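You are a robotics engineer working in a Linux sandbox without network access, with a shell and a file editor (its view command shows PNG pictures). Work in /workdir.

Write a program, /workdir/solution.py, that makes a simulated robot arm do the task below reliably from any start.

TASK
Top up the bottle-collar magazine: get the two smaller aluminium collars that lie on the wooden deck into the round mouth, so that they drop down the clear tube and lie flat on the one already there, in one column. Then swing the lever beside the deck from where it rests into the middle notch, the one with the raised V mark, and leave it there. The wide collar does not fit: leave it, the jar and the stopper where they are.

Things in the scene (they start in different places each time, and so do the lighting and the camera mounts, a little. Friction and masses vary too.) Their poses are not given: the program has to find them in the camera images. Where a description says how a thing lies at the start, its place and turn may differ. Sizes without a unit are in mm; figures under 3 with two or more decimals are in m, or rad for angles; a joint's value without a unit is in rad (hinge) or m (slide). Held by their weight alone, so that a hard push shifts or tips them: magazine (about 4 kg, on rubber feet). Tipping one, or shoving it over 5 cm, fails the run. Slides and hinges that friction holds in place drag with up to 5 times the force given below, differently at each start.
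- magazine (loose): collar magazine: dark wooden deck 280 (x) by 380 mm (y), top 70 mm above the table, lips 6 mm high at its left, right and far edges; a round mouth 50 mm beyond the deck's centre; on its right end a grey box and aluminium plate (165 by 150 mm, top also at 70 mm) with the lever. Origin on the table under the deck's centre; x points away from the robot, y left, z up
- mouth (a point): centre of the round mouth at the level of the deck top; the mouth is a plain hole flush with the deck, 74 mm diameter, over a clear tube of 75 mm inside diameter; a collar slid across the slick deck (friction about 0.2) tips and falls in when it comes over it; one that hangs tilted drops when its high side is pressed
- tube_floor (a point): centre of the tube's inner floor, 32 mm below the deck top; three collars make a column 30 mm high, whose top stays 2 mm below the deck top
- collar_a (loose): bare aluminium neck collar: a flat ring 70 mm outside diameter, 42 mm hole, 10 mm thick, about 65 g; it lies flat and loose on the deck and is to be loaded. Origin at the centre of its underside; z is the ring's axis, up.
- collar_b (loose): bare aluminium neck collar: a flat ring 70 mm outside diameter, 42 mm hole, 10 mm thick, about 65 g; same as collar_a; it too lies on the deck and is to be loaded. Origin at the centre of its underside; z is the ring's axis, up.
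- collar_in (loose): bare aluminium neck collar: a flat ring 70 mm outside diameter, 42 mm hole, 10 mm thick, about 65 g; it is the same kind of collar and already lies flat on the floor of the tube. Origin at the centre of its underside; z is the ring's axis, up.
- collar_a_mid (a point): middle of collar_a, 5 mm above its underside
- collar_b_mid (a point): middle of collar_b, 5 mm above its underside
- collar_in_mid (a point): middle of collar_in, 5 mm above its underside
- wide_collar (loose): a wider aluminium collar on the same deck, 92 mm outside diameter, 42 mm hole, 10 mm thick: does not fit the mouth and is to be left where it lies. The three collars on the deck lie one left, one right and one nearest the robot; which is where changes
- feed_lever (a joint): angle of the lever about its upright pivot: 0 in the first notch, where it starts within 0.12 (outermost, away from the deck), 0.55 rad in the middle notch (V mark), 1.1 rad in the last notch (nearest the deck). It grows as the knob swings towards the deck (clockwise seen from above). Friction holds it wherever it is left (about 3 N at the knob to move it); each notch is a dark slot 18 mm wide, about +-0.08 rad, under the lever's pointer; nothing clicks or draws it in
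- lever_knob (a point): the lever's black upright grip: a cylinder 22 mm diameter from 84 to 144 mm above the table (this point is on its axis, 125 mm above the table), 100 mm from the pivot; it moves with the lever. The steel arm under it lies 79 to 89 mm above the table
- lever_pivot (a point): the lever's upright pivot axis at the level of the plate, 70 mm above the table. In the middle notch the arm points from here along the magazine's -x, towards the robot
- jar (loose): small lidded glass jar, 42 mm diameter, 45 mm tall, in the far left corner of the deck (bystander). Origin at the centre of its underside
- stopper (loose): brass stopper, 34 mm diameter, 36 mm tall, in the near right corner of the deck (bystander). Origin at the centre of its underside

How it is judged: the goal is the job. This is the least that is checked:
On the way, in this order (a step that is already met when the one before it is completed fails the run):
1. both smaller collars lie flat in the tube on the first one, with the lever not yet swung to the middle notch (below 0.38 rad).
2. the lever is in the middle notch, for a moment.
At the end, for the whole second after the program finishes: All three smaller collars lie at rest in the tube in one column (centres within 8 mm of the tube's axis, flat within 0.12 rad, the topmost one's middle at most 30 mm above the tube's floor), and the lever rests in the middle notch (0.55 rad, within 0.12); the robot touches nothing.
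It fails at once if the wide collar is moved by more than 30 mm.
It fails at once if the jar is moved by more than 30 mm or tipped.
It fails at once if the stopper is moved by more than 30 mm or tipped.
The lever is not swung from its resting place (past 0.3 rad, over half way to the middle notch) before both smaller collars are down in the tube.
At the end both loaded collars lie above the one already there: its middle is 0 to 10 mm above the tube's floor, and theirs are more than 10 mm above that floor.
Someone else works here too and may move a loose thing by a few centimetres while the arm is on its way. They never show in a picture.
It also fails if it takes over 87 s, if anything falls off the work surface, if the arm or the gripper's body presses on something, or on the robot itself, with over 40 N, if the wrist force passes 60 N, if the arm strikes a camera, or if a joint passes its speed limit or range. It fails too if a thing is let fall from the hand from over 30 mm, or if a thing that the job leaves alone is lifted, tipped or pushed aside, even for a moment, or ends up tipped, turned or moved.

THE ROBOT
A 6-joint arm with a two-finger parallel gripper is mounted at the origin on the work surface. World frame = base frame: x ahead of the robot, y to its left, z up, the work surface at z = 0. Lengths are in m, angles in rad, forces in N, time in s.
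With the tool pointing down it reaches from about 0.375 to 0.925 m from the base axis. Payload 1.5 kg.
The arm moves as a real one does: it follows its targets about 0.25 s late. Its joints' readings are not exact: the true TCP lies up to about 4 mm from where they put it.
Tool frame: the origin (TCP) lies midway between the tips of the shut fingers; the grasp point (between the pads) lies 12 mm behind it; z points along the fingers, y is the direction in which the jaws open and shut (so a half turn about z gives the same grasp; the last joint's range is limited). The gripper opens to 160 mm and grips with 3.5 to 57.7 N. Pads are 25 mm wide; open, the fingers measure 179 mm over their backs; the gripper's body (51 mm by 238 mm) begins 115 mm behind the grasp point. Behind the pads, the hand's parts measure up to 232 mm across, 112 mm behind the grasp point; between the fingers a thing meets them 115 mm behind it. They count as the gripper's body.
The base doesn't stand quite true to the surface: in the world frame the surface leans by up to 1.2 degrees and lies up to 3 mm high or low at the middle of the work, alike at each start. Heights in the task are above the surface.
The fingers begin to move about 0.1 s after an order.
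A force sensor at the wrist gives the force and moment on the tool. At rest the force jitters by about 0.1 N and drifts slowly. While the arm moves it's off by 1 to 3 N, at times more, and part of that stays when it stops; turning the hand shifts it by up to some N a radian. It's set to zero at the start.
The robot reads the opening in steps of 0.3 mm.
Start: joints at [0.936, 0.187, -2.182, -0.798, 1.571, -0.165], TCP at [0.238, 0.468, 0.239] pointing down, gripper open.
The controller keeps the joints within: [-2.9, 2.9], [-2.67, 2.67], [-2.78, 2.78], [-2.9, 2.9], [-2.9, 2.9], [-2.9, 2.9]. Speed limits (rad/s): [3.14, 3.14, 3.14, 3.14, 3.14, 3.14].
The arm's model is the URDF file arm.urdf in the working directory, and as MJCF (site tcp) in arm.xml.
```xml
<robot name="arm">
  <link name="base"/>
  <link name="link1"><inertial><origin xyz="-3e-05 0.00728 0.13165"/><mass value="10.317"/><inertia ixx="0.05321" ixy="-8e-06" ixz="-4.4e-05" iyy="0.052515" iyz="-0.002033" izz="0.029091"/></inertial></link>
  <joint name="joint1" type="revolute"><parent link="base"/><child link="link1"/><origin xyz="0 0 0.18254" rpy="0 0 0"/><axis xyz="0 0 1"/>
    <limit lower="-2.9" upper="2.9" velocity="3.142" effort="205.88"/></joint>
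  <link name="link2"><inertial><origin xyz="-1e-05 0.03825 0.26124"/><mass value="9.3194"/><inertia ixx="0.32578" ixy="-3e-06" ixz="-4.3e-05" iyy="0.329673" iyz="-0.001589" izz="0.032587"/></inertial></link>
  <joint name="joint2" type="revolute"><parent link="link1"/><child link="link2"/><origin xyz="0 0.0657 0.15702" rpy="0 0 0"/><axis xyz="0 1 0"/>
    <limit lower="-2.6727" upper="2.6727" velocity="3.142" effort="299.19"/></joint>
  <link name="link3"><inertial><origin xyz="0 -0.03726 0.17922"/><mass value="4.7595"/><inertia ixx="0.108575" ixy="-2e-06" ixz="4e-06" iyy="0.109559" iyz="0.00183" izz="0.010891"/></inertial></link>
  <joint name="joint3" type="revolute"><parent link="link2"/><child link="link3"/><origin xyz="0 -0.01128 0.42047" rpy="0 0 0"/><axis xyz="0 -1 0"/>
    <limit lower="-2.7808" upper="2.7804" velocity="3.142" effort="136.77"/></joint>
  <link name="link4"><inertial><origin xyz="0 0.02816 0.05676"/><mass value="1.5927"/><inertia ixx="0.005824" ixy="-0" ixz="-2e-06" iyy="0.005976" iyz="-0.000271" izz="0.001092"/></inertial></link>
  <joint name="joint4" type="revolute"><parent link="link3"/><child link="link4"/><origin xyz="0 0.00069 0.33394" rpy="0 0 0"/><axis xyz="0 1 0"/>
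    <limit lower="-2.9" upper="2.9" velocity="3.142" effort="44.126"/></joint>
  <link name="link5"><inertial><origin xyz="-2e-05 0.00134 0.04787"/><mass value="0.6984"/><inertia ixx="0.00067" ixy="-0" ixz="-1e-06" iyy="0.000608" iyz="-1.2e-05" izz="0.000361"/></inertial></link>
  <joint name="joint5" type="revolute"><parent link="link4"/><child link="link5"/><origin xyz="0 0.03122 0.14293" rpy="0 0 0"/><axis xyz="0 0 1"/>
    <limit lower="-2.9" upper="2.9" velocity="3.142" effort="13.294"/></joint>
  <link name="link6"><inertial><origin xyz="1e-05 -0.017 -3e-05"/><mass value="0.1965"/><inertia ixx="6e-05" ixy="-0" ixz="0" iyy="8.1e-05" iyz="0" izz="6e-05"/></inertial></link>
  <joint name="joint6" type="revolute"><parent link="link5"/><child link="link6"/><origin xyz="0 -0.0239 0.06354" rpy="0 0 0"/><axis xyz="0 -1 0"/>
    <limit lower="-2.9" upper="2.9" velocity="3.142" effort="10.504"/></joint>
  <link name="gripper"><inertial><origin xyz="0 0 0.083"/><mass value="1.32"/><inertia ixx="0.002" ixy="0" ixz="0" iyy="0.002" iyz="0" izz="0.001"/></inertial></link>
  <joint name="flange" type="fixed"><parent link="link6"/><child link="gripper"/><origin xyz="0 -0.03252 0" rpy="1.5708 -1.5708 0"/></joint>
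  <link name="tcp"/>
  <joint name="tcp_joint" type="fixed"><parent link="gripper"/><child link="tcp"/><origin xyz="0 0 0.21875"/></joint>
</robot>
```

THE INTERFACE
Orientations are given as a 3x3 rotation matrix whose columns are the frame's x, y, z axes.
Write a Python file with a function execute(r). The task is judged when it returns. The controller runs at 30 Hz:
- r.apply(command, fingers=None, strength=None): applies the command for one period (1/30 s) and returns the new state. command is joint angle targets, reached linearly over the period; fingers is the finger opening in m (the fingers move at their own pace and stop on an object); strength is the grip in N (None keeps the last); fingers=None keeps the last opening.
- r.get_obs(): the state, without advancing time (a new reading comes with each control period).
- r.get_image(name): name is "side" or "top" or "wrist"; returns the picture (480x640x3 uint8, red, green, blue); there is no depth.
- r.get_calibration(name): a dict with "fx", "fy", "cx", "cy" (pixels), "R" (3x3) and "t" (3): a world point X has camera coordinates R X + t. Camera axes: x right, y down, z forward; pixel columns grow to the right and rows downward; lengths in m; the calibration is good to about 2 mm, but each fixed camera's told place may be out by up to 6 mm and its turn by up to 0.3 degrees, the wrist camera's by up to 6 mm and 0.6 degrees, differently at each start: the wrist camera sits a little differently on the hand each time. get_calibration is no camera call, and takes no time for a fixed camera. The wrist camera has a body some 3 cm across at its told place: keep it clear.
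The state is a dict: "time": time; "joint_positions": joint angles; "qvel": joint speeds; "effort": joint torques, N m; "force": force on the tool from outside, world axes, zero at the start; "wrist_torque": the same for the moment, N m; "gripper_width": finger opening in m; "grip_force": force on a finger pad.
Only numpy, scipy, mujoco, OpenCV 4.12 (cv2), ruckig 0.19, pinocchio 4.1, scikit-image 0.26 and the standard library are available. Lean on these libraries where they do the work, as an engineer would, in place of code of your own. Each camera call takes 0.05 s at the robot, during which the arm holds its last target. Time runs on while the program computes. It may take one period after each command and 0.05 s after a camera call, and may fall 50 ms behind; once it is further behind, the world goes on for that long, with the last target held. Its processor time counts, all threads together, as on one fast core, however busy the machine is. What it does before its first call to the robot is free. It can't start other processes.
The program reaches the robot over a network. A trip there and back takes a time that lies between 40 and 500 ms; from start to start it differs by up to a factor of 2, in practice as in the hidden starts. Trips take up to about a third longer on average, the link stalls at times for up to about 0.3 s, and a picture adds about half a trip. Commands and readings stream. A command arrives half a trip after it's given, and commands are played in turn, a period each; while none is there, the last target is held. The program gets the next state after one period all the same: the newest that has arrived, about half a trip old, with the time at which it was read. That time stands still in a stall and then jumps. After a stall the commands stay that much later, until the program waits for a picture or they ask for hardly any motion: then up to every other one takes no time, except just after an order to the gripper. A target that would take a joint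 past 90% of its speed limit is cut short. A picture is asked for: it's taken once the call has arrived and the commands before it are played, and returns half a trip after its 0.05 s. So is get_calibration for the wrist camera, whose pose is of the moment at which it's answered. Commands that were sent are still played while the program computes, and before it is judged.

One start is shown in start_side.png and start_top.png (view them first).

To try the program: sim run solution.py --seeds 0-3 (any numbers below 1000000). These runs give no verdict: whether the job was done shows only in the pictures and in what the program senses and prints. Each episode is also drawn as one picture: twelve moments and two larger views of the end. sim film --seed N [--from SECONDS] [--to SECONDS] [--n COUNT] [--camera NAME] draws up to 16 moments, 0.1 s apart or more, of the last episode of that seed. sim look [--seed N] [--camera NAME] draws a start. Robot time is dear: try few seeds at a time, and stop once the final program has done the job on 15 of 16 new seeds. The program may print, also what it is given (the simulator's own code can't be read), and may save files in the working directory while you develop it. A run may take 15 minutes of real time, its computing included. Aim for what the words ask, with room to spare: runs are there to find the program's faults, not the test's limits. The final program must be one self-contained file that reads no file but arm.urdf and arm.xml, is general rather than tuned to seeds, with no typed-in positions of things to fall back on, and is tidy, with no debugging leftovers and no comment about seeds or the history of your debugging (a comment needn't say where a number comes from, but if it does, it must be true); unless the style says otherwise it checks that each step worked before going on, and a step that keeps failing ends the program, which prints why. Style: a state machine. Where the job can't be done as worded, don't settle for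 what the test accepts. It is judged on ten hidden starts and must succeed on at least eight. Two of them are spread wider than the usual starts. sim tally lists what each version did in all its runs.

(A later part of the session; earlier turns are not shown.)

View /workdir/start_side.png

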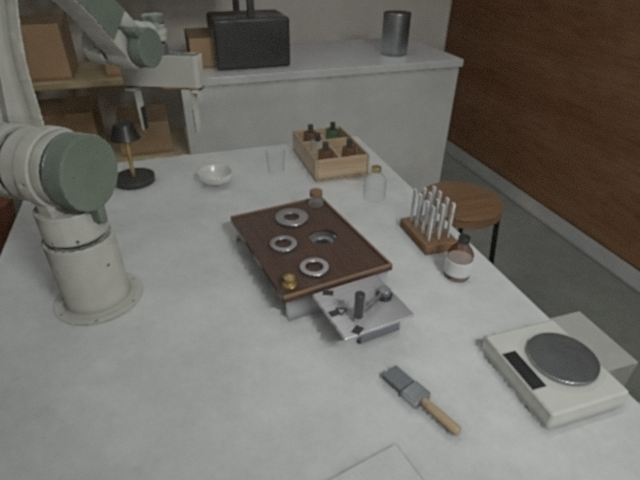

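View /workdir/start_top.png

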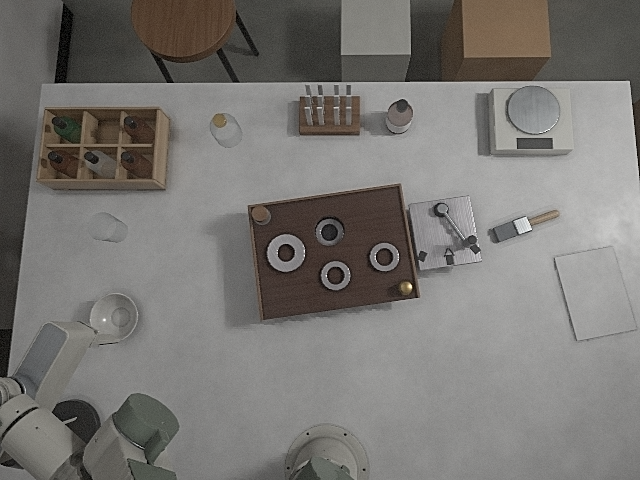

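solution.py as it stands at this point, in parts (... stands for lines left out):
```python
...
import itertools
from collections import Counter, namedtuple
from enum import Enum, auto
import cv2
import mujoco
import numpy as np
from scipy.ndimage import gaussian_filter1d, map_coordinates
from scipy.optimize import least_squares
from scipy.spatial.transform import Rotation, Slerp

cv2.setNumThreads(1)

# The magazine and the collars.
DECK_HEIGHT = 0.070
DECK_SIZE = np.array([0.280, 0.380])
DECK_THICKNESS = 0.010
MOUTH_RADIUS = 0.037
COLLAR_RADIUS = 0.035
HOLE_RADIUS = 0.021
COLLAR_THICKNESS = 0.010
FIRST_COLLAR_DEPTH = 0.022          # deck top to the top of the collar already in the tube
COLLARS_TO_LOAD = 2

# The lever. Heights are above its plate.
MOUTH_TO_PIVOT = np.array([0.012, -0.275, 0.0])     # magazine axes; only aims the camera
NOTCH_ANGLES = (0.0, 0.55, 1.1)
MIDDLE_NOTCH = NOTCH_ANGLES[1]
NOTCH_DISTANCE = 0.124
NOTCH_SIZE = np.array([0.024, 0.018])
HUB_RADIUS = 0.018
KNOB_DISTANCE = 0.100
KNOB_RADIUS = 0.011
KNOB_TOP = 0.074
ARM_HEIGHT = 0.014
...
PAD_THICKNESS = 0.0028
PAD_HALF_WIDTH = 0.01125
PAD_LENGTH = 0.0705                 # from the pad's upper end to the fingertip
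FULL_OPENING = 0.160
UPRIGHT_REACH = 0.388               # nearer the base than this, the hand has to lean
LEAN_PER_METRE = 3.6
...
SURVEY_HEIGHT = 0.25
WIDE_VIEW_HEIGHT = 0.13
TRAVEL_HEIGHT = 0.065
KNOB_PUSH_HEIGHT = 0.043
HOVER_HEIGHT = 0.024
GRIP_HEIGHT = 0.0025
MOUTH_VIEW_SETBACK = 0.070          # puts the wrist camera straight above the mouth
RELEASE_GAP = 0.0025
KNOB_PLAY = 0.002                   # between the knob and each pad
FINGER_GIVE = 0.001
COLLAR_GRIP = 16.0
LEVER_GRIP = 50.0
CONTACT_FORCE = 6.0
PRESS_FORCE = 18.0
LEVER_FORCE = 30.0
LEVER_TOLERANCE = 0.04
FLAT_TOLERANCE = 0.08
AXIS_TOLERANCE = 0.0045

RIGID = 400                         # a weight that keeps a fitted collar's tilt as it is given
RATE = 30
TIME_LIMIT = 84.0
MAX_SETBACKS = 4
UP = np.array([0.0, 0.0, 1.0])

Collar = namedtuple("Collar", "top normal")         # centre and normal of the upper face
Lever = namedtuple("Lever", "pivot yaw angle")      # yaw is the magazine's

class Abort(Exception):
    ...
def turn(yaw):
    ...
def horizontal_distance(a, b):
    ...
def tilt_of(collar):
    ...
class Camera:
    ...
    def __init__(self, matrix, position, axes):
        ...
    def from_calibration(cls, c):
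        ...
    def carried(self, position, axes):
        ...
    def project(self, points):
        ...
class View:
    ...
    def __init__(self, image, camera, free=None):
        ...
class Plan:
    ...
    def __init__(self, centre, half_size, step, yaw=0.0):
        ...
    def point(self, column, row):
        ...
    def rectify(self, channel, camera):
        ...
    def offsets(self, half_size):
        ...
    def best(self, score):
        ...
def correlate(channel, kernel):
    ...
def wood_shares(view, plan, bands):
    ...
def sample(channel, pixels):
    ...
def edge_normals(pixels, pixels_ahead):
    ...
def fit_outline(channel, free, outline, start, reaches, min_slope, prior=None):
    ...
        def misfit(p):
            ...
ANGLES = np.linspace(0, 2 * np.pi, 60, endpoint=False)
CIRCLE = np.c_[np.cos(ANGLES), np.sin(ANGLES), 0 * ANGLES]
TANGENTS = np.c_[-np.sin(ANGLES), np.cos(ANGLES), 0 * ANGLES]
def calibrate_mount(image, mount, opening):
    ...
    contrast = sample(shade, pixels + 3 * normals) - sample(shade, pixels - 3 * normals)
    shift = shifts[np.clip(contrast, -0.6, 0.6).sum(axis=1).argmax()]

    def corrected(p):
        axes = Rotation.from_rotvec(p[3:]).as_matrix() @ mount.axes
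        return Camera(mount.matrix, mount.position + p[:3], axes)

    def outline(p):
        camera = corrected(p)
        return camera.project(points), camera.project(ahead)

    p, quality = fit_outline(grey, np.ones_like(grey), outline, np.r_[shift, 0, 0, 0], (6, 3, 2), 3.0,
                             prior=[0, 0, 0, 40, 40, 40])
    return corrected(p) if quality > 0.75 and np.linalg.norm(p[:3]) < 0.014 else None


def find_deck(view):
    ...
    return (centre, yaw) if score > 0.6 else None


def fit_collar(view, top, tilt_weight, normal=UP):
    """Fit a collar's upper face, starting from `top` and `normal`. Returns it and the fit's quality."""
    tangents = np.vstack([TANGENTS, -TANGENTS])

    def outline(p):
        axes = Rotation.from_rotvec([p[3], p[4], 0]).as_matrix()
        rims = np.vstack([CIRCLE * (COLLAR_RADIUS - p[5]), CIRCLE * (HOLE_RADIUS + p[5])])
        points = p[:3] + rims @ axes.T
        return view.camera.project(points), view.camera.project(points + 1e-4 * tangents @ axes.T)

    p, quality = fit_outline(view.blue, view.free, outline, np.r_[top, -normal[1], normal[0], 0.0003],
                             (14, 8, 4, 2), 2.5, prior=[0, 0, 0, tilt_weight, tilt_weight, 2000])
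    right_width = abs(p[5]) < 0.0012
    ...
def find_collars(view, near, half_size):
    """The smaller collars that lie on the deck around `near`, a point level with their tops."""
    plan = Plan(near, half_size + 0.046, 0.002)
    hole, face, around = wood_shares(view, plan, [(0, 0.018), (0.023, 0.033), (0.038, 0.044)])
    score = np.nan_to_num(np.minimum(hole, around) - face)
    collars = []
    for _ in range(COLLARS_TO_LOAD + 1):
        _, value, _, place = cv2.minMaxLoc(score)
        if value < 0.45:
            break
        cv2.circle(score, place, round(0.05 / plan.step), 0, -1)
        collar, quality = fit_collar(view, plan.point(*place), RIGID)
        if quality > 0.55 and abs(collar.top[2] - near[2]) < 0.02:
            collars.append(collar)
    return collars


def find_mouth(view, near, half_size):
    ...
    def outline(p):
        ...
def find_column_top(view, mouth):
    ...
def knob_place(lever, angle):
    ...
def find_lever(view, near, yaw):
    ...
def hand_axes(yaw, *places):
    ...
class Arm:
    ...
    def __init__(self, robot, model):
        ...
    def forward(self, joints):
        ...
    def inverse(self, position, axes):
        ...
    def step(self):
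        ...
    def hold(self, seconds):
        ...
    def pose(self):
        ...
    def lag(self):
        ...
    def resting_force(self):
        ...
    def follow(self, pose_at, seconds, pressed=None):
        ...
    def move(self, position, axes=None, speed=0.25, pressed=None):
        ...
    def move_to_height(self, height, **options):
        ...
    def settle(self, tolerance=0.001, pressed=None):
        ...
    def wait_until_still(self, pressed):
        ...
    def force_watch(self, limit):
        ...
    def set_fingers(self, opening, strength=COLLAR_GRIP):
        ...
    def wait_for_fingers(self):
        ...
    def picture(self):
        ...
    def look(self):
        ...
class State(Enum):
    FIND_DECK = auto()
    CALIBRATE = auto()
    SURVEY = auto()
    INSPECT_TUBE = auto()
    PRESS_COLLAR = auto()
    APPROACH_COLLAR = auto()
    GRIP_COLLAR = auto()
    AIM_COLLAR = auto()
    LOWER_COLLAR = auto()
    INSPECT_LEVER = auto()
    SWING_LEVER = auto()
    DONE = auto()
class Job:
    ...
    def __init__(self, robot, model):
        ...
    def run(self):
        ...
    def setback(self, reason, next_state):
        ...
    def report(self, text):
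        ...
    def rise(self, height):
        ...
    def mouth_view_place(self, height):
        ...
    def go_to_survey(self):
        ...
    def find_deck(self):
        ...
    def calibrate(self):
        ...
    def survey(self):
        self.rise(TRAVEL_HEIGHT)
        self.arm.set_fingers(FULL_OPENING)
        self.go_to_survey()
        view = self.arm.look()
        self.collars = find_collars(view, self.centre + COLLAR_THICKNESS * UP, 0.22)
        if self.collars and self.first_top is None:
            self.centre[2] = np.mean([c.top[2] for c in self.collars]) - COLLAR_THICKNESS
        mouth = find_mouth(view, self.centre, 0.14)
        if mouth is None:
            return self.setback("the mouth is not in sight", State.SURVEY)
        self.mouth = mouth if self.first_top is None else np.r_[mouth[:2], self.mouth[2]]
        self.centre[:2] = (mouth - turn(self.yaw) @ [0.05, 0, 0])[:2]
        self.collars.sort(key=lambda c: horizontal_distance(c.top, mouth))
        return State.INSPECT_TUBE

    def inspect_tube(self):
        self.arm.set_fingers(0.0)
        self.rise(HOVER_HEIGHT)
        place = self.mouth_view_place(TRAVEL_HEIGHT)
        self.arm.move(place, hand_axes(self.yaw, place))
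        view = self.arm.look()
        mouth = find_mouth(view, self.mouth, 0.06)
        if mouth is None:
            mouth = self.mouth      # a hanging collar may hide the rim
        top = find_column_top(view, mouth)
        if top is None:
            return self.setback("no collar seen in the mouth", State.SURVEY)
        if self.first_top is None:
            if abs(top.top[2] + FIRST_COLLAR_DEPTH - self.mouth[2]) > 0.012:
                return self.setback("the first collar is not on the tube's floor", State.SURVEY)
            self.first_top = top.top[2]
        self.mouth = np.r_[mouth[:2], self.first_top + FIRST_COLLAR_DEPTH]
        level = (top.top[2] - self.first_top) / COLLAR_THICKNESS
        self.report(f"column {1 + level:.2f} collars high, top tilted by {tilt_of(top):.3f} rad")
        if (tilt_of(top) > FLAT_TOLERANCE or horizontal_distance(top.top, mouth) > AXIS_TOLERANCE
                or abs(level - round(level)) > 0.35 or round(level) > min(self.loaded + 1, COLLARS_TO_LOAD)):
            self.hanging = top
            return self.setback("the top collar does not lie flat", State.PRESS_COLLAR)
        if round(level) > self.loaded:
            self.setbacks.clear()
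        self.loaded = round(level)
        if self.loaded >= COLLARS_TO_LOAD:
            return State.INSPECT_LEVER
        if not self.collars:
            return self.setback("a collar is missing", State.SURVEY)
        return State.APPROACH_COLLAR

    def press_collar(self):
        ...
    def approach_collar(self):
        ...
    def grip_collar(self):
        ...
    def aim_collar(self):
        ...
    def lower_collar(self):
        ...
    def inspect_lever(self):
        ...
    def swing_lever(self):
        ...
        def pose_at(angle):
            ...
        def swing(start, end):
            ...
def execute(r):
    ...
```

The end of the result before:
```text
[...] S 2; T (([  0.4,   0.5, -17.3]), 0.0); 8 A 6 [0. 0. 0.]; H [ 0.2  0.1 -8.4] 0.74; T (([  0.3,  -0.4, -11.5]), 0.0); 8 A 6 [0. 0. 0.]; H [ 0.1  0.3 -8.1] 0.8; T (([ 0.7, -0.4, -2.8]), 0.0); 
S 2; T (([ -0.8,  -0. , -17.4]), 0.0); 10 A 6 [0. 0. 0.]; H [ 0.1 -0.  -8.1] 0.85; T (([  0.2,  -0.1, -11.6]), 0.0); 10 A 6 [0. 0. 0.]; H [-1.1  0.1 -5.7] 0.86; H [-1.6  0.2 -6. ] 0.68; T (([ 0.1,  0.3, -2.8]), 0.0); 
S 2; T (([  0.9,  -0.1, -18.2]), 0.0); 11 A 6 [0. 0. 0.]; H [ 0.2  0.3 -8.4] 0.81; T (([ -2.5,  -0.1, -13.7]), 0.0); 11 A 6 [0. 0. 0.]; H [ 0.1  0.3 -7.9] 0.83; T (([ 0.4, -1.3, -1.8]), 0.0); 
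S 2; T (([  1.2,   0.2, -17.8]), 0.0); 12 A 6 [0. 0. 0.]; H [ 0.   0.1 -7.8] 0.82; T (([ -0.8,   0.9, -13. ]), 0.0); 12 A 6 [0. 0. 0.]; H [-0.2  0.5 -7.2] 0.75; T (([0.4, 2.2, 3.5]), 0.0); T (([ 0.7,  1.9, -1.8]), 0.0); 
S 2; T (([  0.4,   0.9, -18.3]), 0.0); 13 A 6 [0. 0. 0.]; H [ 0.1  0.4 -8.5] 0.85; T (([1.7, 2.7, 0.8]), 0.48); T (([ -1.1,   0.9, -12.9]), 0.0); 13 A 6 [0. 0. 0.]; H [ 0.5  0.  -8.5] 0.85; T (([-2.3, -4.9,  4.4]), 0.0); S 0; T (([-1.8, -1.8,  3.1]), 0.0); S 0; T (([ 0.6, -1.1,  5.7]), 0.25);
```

```bash
cd /workdir; python - <<'E'
s=open('solution.py').read()
def rep(a,b):
    global s
    assert s.count(a)==1,a
    s=s.replace(a,b)
rep("abs(level - round(level)) > 0.35","abs(level - round(level)) > 0.3")
rep('''self.report(f"column {1 + level:.2f} collars high, top tilted by {tilt_of(top):.3f} rad")''','''self.report(f"column {1 + level:.1f} collars high")''')
rep("MOUTH_RADIUS = 0.037\n","CENTRE_TO_MOUTH = np.array([0.05, 0.0, 0.0])\nMOUTH_RADIUS = 0.037\n")
rep("turn(self.yaw) @ [0.05, 0, 0]","turn(self.yaw) @ CENTRE_TO_MOUTH")
rep("TIME_LIMIT = 84.0","TIME_LIMIT = 83.0")
rep('''    def outline(p):
        axes = Rotation.from_rotvec([p[3], p[4], 0]).as_matrix()
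''','''    def outline(p):
        # p holds the centre, two tilts, and how far the bright face ends short of its rims.
        axes = Rotation.from_rotvec([p[3], p[4], 0]).as_matrix()
''')
rep("    for _ in range(COLLARS_TO_LOAD + 1):\n        _, value, _, place","    for _ in range(COLLARS_TO_LOAD + 1):\n        _, value, _, place")
open('solution.py','w').write(s)
E
awk 'length>112' solution.py; sed -n '/^class Job/,$p' solution.py; sim run solution.py --seeds 100-107
```

```text
class Job:
    """The state machine. Each state is the method of its name and returns the next state."""

    def __init__(self, robot, model):
        self.robot, self.arm = robot, Arm(robot, model)
        self.state, self.setbacks = State.FIND_DECK, Counter()
        self.centre = self.yaw = None       # of the deck
        self.mouth = None                   # its height is the deck's, once the tube is inspected
        self.first_top = None               # height of the top of the collar already in the tube
        self.loaded = 0
        self.collars = []                   # still on the deck, next one first
        self.held = None                    # the collar in the hand, in the tool frame
        self.hanging = None                 # a collar that does not lie flat in the tube
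        self.lever = None
        self.swings = 0

    def run(self):
        while self.state is not State.DONE:
            if self.arm.state["time"] > TIME_LIMIT:
                raise Abort("out of time")
            self.state = getattr(self, self.state.name.lower())()

    def setback(self, reason, next_state):
        self.setbacks[self.state] += 1
        self.report(reason)
        if self.setbacks[self.state] >= MAX_SETBACKS:
            raise Abort(f"it keeps failing: {reason}")
        return next_state

    def report(self, text):
        print(f"{self.arm.state['time']:5.1f} s {self.state.name}: {text}")

    def rise(self, height):
        """Go straight up to `height` above the deck, unless already higher."""
        deck = (self.centre if self.mouth is None else self.mouth)[2]
        if self.arm.position[2] < deck + height - 0.002:
            self.arm.move_to_height(deck + height, speed=0.08)

    def mouth_view_place(self, height):
        return self.mouth + turn(self.yaw) @ [-MOUTH_VIEW_SETBACK, self.arm.mount.position[1], height]

    def go_to_survey(self):
        """Go high above the deck, a little elsewhere after each setback."""
        aside = (0.0, 0.025, -0.025)[sum(self.setbacks.values()) % 3]
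        place = self.centre + turn(self.yaw) @ [-0.025, aside, SURVEY_HEIGHT]
        self.arm.move(place, hand_axes(self.yaw, place), speed=0.3)

    def find_deck(self):
        camera = Camera.from_calibration(self.robot.get_calibration("top"))
        deck = find_deck(View(self.robot.get_image("top"), camera))
        if deck is None:
            return self.setback("no deck in the top picture", State.FIND_DECK)
        self.centre, self.yaw = deck
        return State.CALIBRATE

    def calibrate(self):
        self.arm.set_fingers(0.09 - 0.015 * self.setbacks[self.state])
        self.go_to_survey()
        self.arm.wait_for_fingers()
        image = self.arm.picture()
        mount = calibrate_mount(image, self.arm.mount, self.arm.state["gripper_width"])
        if mount is None:
            return self.setback("the finger pads are unclear in the wrist picture", State.CALIBRATE)
        self.arm.mount = mount
        return State.SURVEY

    def survey(self):
        self.rise(TRAVEL_HEIGHT)
        self.arm.set_fingers(FULL_OPENING)
        self.go_to_survey()
        view = self.arm.look()
        self.collars = find_collars(view, self.centre + COLLAR_THICKNESS * UP, 0.22)
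        if self.collars and self.first_top is None:
            self.centre[2] = np.mean([c.top[2] for c in self.collars]) - COLLAR_THICKNESS
        mouth = find_mouth(view, self.centre, 0.14)
        if mouth is None:
            return self.setback("the mouth is not in sight", State.SURVEY)
        self.mouth = mouth if self.first_top is None else np.r_[mouth[:2], self.mouth[2]]
        self.centre[:2] = (mouth - turn(self.yaw) @ CENTRE_TO_MOUTH)[:2]
        self.collars.sort(key=lambda c: horizontal_distance(c.top, mouth))
        return State.INSPECT_TUBE

    def inspect_tube(self):
        self.arm.set_fingers(0.0)
        self.rise(HOVER_HEIGHT)
        place = self.mouth_view_place(TRAVEL_HEIGHT)
        self.arm.move(place, hand_axes(self.yaw, place))
        view = self.arm.look()
        mouth = find_mouth(view, self.mouth, 0.06)
        if mouth is None:
            mouth = self.mouth      # a hanging collar may hide the rim
        top = find_column_top(view, mouth)
        if top is None:
            return self.setback("no collar seen in the mouth", State.SURVEY)
        if self.first_top is None:
            if abs(top.top[2] + FIRST_COLLAR_DEPTH - self.mouth[2]) > 0.012:
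                return self.setback("the first collar is not on the tube's floor", State.SURVEY)
            self.first_top = top.top[2]
        self.mouth = np.r_[mouth[:2], self.first_top + FIRST_COLLAR_DEPTH]
        level = (top.top[2] - self.first_top) / COLLAR_THICKNESS
        self.report(f"column {1 + level:.1f} collars high")
        if (tilt_of(top) > FLAT_TOLERANCE or horizontal_distance(top.top, mouth) > AXIS_TOLERANCE
                or abs(level - round(level)) > 0.3 or round(level) > min(self.loaded + 1, COLLARS_TO_LOAD)):
            self.hanging = top
            return self.setback("the top collar does not lie flat", State.PRESS_COLLAR)
        if round(level) > self.loaded:
            self.setbacks.clear()
        self.loaded = round(level)
        if self.loaded >= COLLARS_TO_LOAD:
            return State.INSPECT_LEVER
        if not self.collars:
            return self.setback("a collar is missing", State.SURVEY)
        return State.APPROACH_COLLAR

    def press_collar(self):
        """Press down the high side of a hanging collar, which is the side that overlaps the rim."""
        arm = self.arm
        side = np.r_[(self.hanging.top - self.mouth)[:2], 0]
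        arm.move(self.mouth + 0.026 * side / np.linalg.norm(side) + HOVER_HEIGHT * UP, speed=0.1)
        arm.settle()
        pressed = arm.force_watch(PRESS_FORCE)
        for height in np.linspace(COLLAR_THICKNESS, 0.002, 4):
            arm.move_to_height(self.mouth[2] + height, speed=0.02)
            if not arm.settle(pressed=pressed):
                break
        return State.INSPECT_TUBE

    def approach_collar(self):
        """Bring the shut fingers over the hole, and look again until the collar is right below."""
        top = self.collars[0].top
        axes = hand_axes(self.yaw, top, self.mouth_view_place(0))
        self.arm.set_fingers(0.0)
        self.arm.move(top + (TRAVEL_HEIGHT - COLLAR_THICKNESS) * UP, axes)
        for _ in range(3):
            self.arm.move(top + (HOVER_HEIGHT - COLLAR_THICKNESS) * UP, speed=0.08)
            seen = find_collars(self.arm.look(), top, 0.06)
            if not seen:
                break
            collar = min(seen, key=lambda c: horizontal_distance(c.top, top))
            moved, top = horizontal_distance(collar.top, top), collar.top
            if moved < 0.008:
                self.collars[0] = collar
                return State.GRIP_COLLAR
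            self.report(f"the collar is {1000 * moved:.0f} mm from where it was")
            self.arm.move(self.arm.position, hand_axes(self.yaw, top, self.mouth_view_place(0)))
        return self.setback("the collar is not below the hand", State.SURVEY)

    def grip_collar(self):
        arm, top = self.arm, self.collars[0].top
        deck = top[2] - COLLAR_THICKNESS
        corner_drop = PAD_HALF_WIDTH * np.linalg.norm(arm.axes[:2, 2])
        pressed = arm.force_watch(CONTACT_FORCE)
        # Forces arrive late, so pause where a missed hole would still be harmless.
        entered = (arm.move(top + 0.005 * UP, speed=0.03, pressed=pressed)
                   and arm.move(top + (corner_drop - 0.0025) * UP, speed=0.02, pressed=pressed)
                   and arm.settle(pressed=pressed)
                   and arm.move_to_height(deck + GRIP_HEIGHT + corner_drop, speed=0.015, pressed=pressed)
                   and arm.settle(pressed=pressed))
        if not entered:
            arm.move_to_height(deck + HOVER_HEIGHT)
            return self.setback("the fingers met something on the way into the hole", State.APPROACH_COLLAR)
        arm.set_fingers(0.026)
        width = arm.wait_for_fingers()
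        if not 0.009 < width < 0.023:
            arm.set_fingers(0.0)
            arm.wait_for_fingers()
            return self.setback(f"the fingers spread to {1000 * width:.0f} mm: no collar", State.SURVEY)
        self.collars.pop(0)
        arm.move_to_height(deck + HOVER_HEIGHT, speed=0.04)
        return State.AIM_COLLAR

    def aim_collar(self):
        """Measure the held collar and the mouth in one picture."""
        arm = self.arm
        arm.move(self.mouth_view_place(HOVER_HEIGHT + 0.004 * self.setbacks[self.state]), speed=0.15)
        view = arm.look()
        if arm.state["gripper_width"] > 0.024:
            arm.set_fingers(0.0)
            return self.setback("the collar slipped off the fingers", State.SURVEY)
        position, axes = arm.pose()
        top = position + (COLLAR_THICKNESS - GRIP_HEIGHT) * UP
        level_or_square = [fit_collar(view, top, RIGID, normal) for normal in (UP, -axes[:, 2])]
        collar, quality = max(level_or_square, key=lambda f: f[1])
        if quality < 0.4:
            return self.setback("the held collar is unclear", State.AIM_COLLAR)
        mouth = find_mouth(view, self.mouth, 0.06)
        if mouth is None:
            arm.move(self.mouth_view_place(WIDE_VIEW_HEIGHT), speed=0.12)
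            mouth = find_mouth(arm.look(), self.mouth, 0.08)
            self.mouth = self.mouth if mouth is None else mouth
            return self.setback("the mouth is not where it was", State.AIM_COLLAR)
        moved, self.mouth = horizontal_distance(mouth, self.mouth), mouth
        if moved > 0.01:
            return self.setback("the magazine has been moved", State.AIM_COLLAR)
        self.held = Collar(axes.T @ (collar.top - position), axes.T @ collar.normal)
        return State.LOWER_COLLAR

    def lower_collar(self):
        arm = self.arm
        held = Collar(arm.axes @ self.held.top, arm.axes @ self.held.normal)
        middle = held.top - held.normal * COLLAR_THICKNESS / 2
        underside = held.top[2] - COLLAR_THICKNESS - COLLAR_RADIUS * np.sin(tilt_of(held))
        column = self.first_top + self.loaded * COLLAR_THICKNESS
        arm.move(np.r_[(self.mouth - middle)[:2], arm.position[2]], speed=0.12)
        arm.move_to_height(self.mouth[2] + 0.004 - underside, speed=0.04)
        arm.settle()
        pressed = arm.force_watch(CONTACT_FORCE)
        lowered = (arm.move_to_height(column + RELEASE_GAP - underside, speed=0.014, pressed=pressed)
                   and arm.settle(pressed=pressed))
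        if not lowered:
            # Let go at the level of the deck, from where a collar on the rim tips in by itself.
            arm.move_to_height(self.mouth[2] - underside)
            arm.settle(0.003)
        arm.set_fingers(0.0)
        arm.wait_for_fingers()
        return State.INSPECT_TUBE if lowered else self.setback("the collar caught", State.INSPECT_TUBE)

    def inspect_lever(self):
        self.rise(WIDE_VIEW_HEIGHT)
        self.arm.set_fingers(FULL_OPENING)
        pivot = self.mouth + turn(self.yaw) @ MOUTH_TO_PIVOT if self.lever is None else self.lever.pivot
        x, y, _ = self.arm.mount.position
        place = pivot + turn(self.yaw) @ [-x, y, WIDE_VIEW_HEIGHT + 0.02 * self.setbacks[self.state]]
        self.arm.move(place, hand_axes(self.yaw, place))
        lever = find_lever(self.arm.look(), pivot, self.yaw)
        if lever is None:
            return self.setback("the lever is unclear in the picture", State.INSPECT_LEVER)
        self.lever, self.yaw = lever, lever.yaw
        self.report(f"lever at {lever.angle:.2f} rad")
        if not self.swings:
            if lever.angle > MIDDLE_NOTCH / 2:
                return self.setback("the lever does not seem to be at rest", State.INSPECT_LEVER)
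            return State.SWING_LEVER
        if abs(lever.angle - MIDDLE_NOTCH) > LEVER_TOLERANCE:
            return self.setback("the lever is not in the middle notch", State.SWING_LEVER)
        return State.DONE

    def swing_lever(self):
        """Take the knob loosely between the pads, so that it is only pushed along its arc."""
        arm, lever = self.arm, self.lever

        def pose_at(angle):
            place = knob_place(lever, angle) + KNOB_PUSH_HEIGHT * UP
            return place, hand_axes(lever.yaw + MIDDLE_NOTCH - angle, place)

        def swing(start, end):
            return (arm.follow(lambda s: pose_at(start + s * (end - start)), abs(end - start) / 0.3, pressed)
                    and arm.wait_until_still(pressed))

        place, axes = pose_at(lever.angle)
        arm.set_fingers(0.07, LEVER_GRIP)
        arm.move(np.r_[place[:2], lever.pivot[2] + KNOB_TOP + 0.02], axes, speed=0.12)
        arm.settle(0.003)
        pressed = arm.force_watch(CONTACT_FORCE)
        if not (arm.move(place, speed=0.05, pressed=pressed) and arm.settle(0.003, pressed)):
            return self.setback("the fingers met something above the knob", State.INSPECT_LEVER)
        pressed = arm.force_watch(LEVER_FORCE)
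        arm.set_fingers(2 * (KNOB_RADIUS + KNOB_PLAY), LEVER_GRIP)
        arm.wait_for_fingers()
        goal = MIDDLE_NOTCH + np.sign(MIDDLE_NOTCH - lever.angle) * (KNOB_PLAY + FINGER_GIVE) / KNOB_DISTANCE
        swung = swing(lever.angle, goal)
        if swung:
            # The arm yields to the lever's drag: make up what the joints say is missing.
            x, y, _ = turn(-lever.yaw) @ (lever.pivot - arm.pose()[0])
            missing = goal - (MIDDLE_NOTCH - np.arctan2(y, x))
            swung = swing(goal, goal + np.clip(missing, -0.15, 0.15))
        self.swings += 1
        arm.set_fingers(0.07, LEVER_GRIP)
        arm.wait_for_fingers()
        return State.INSPECT_LEVER if swung else self.setback("the lever resists", State.INSPECT_LEVER)


def execute(r):
    model = mujoco.MjModel.from_xml_path("arm.xml")
    job = Job(r, model)
    try:
        job.run()
        job.report("both collars are in the tube and the lever is in the middle notch")
    except Abort as reason:
        job.report(f"giving up, {reason}")
seed 100: ran (42.31 s, 0.55 s of it while the program computed)
  peaks (forces smoothed over 0.04 s; joint_speed as a share of its limit): {'wrist_N': 12.77, 'joint_speed': 0.37}
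  printed:
      5.6 s INSPECT_TUBE: column 1.0 collars high
     17.8 s INSPECT_TUBE: column 1.9 collars high
     28.9 s INSPECT_TUBE: column 3.1 collars high
     31.5 s INSPECT_LEVER: lever at 0.03 rad
     40.8 s INSPECT_LEVER: lever at 0.57 rad
     40.8 s DONE: both collars are in the tube and the lever is in the middle notch
seed 101: ran (42.97 s, 0.53 s of it while the program computed)
  peaks (forces smoothed over 0.04 s; joint_speed as a share of its limit): {'wrist_N': 5.69, 'joint_speed': 0.36}
  printed:
      5.9 s INSPECT_TUBE: column 1.0 collars high
     18.2 s INSPECT_TUBE: column 2.1 collars high
     29.4 s INSPECT_TUBE: column 3.0 collars high
     32.1 s INSPECT_LEVER: lever at 0.05 rad
     41.5 s INSPECT_LEVER: lever at 0.55 rad
     41.5 s DONE: both collars are in the tube and the lever is in the middle notch
seed 102: ran (40.9 s, 0.38 s of it while the program computed)
  peaks (forces smoothed over 0.04 s; joint_speed as a share of its limit): {'wrist_N': 11.73, 'joint_speed': 0.38}
  printed:
      5.2 s INSPECT_TUBE: column 1.0 collars high
     16.4 s INSPECT_TUBE: column 1.9 collars high
     27.5 s INSPECT_TUBE: column 3.0 collars high
     30.1 s INSPECT_LEVER: lever at -0.01 rad
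     39.4 s INSPECT_LEVER: lever at 0.57 rad
     39.4 s DONE: both collars are in the tube and the lever is in the middle notch
seed 103: ran (41.1 s, 0.6 s of it while the program computed)
  peaks (forces smoothed over 0.04 s; joint_speed as a share of its limit): {'wrist_N': 7.9, 'joint_speed': 0.33}
  printed:
      5.4 s INSPECT_TUBE: column 1.0 collars high
     16.8 s INSPECT_TUBE: column 1.9 collars high
     27.9 s INSPECT_TUBE: column 2.9 collars high
     30.7 s INSPECT_LEVER: lever at 0.12 rad
     39.6 s INSPECT_LEVER: lever at 0.55 rad
     39.6 s DONE: both collars are in the tube and the lever is in the middle notch
seed 104: ran (42.98 s, 0.48 s of it while the program computed)
  peaks (forces smoothed over 0.04 s; joint_speed as a share of its limit): {'wrist_N': 14.17, 'joint_speed': 0.39}
  printed:
      5.6 s INSPECT_TUBE: column 1.0 collars high
     17.7 s INSPECT_TUBE: column 2.0 collars high
     29.1 s INSPECT_TUBE: column 3.0 collars high
     31.8 s INSPECT_LEVER: lever at 0.03 rad
     41.5 s INSPECT_LEVER: lever at 0.52 rad
     41.5 s DONE: both collars are in the tube and the lever is in the middle notch
seed 105: ran (42.09 s, 0.38 s of it while the program computed)
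  peaks (forces smoothed over 0.04 s; joint_speed as a share of its limit): {'wrist_N': 14.12, 'joint_speed': 0.35}
  printed:
      5.5 s INSPECT_TUBE: column 1.0 collars high
     17.6 s INSPECT_TUBE: column 2.1 collars high
     28.6 s INSPECT_TUBE: column 3.1 collars high
     31.3 s INSPECT_LEVER: lever at 0.06 rad
     40.6 s INSPECT_LEVER: lever at 0.54 rad
     40.6 s DONE: both collars are in the tube and the lever is in the middle notch
seed 106: ran (43.27 s, 0.47 s of it while the program computed)
  peaks (forces smoothed over 0.04 s; joint_speed as a share of its limit): {'wrist_N': 14.83, 'joint_speed': 0.36}
  printed:
      5.9 s INSPECT_TUBE: column 1.0 collars high
     18.4 s INSPECT_TUBE: column 2.0 collars high
     29.7 s INSPECT_TUBE: column 3.1 collars high
     32.4 s INSPECT_LEVER: lever at 0.07 rad
     41.8 s INSPECT_LEVER: lever at 0.55 rad
     41.8 s DONE: both collars are in the tube and the lever is in the middle notch
seed 107: ran (41.5 s, 0.33 s of it while the program computed)
  peaks (forces smoothed over 0.04 s; joint_speed as a share of its limit): {'wrist_N': 6.53, 'joint_speed': 0.37}
  printed:
      5.3 s INSPECT_TUBE: column 1.0 collars high
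     17.0 s INSPECT_TUBE: column 2.1 collars high
     28.0 s INSPECT_TUBE: column 3.0 collars high
     30.7 s INSPECT_LEVER: lever at -0.01 rad
     40.0 s INSPECT_LEVER: lever at 0.57 rad
     40.0 s DONE: both collars are in the tube and the lever is in the middle notch
seed 100 drawn, picture: /workdir/pics/film_23_100.png
seed 101 drawn, picture: /workdir/pics/film_23_101.png
seed 102 drawn, picture: /workdir/pics/film_23_102.png
seed 103 drawn, picture: /workdir/pics/film_23_103.png
seed 104 drawn, picture: /workdir/pics/film_23_104.png
seed 105 drawn, picture: /workdir/pics/film_23_105.png
seed 106 drawn, picture: /workdir/pics/film_23_106.png
seed 107 drawn, picture: /workdir/pics/film_23_107.png
8 run
```

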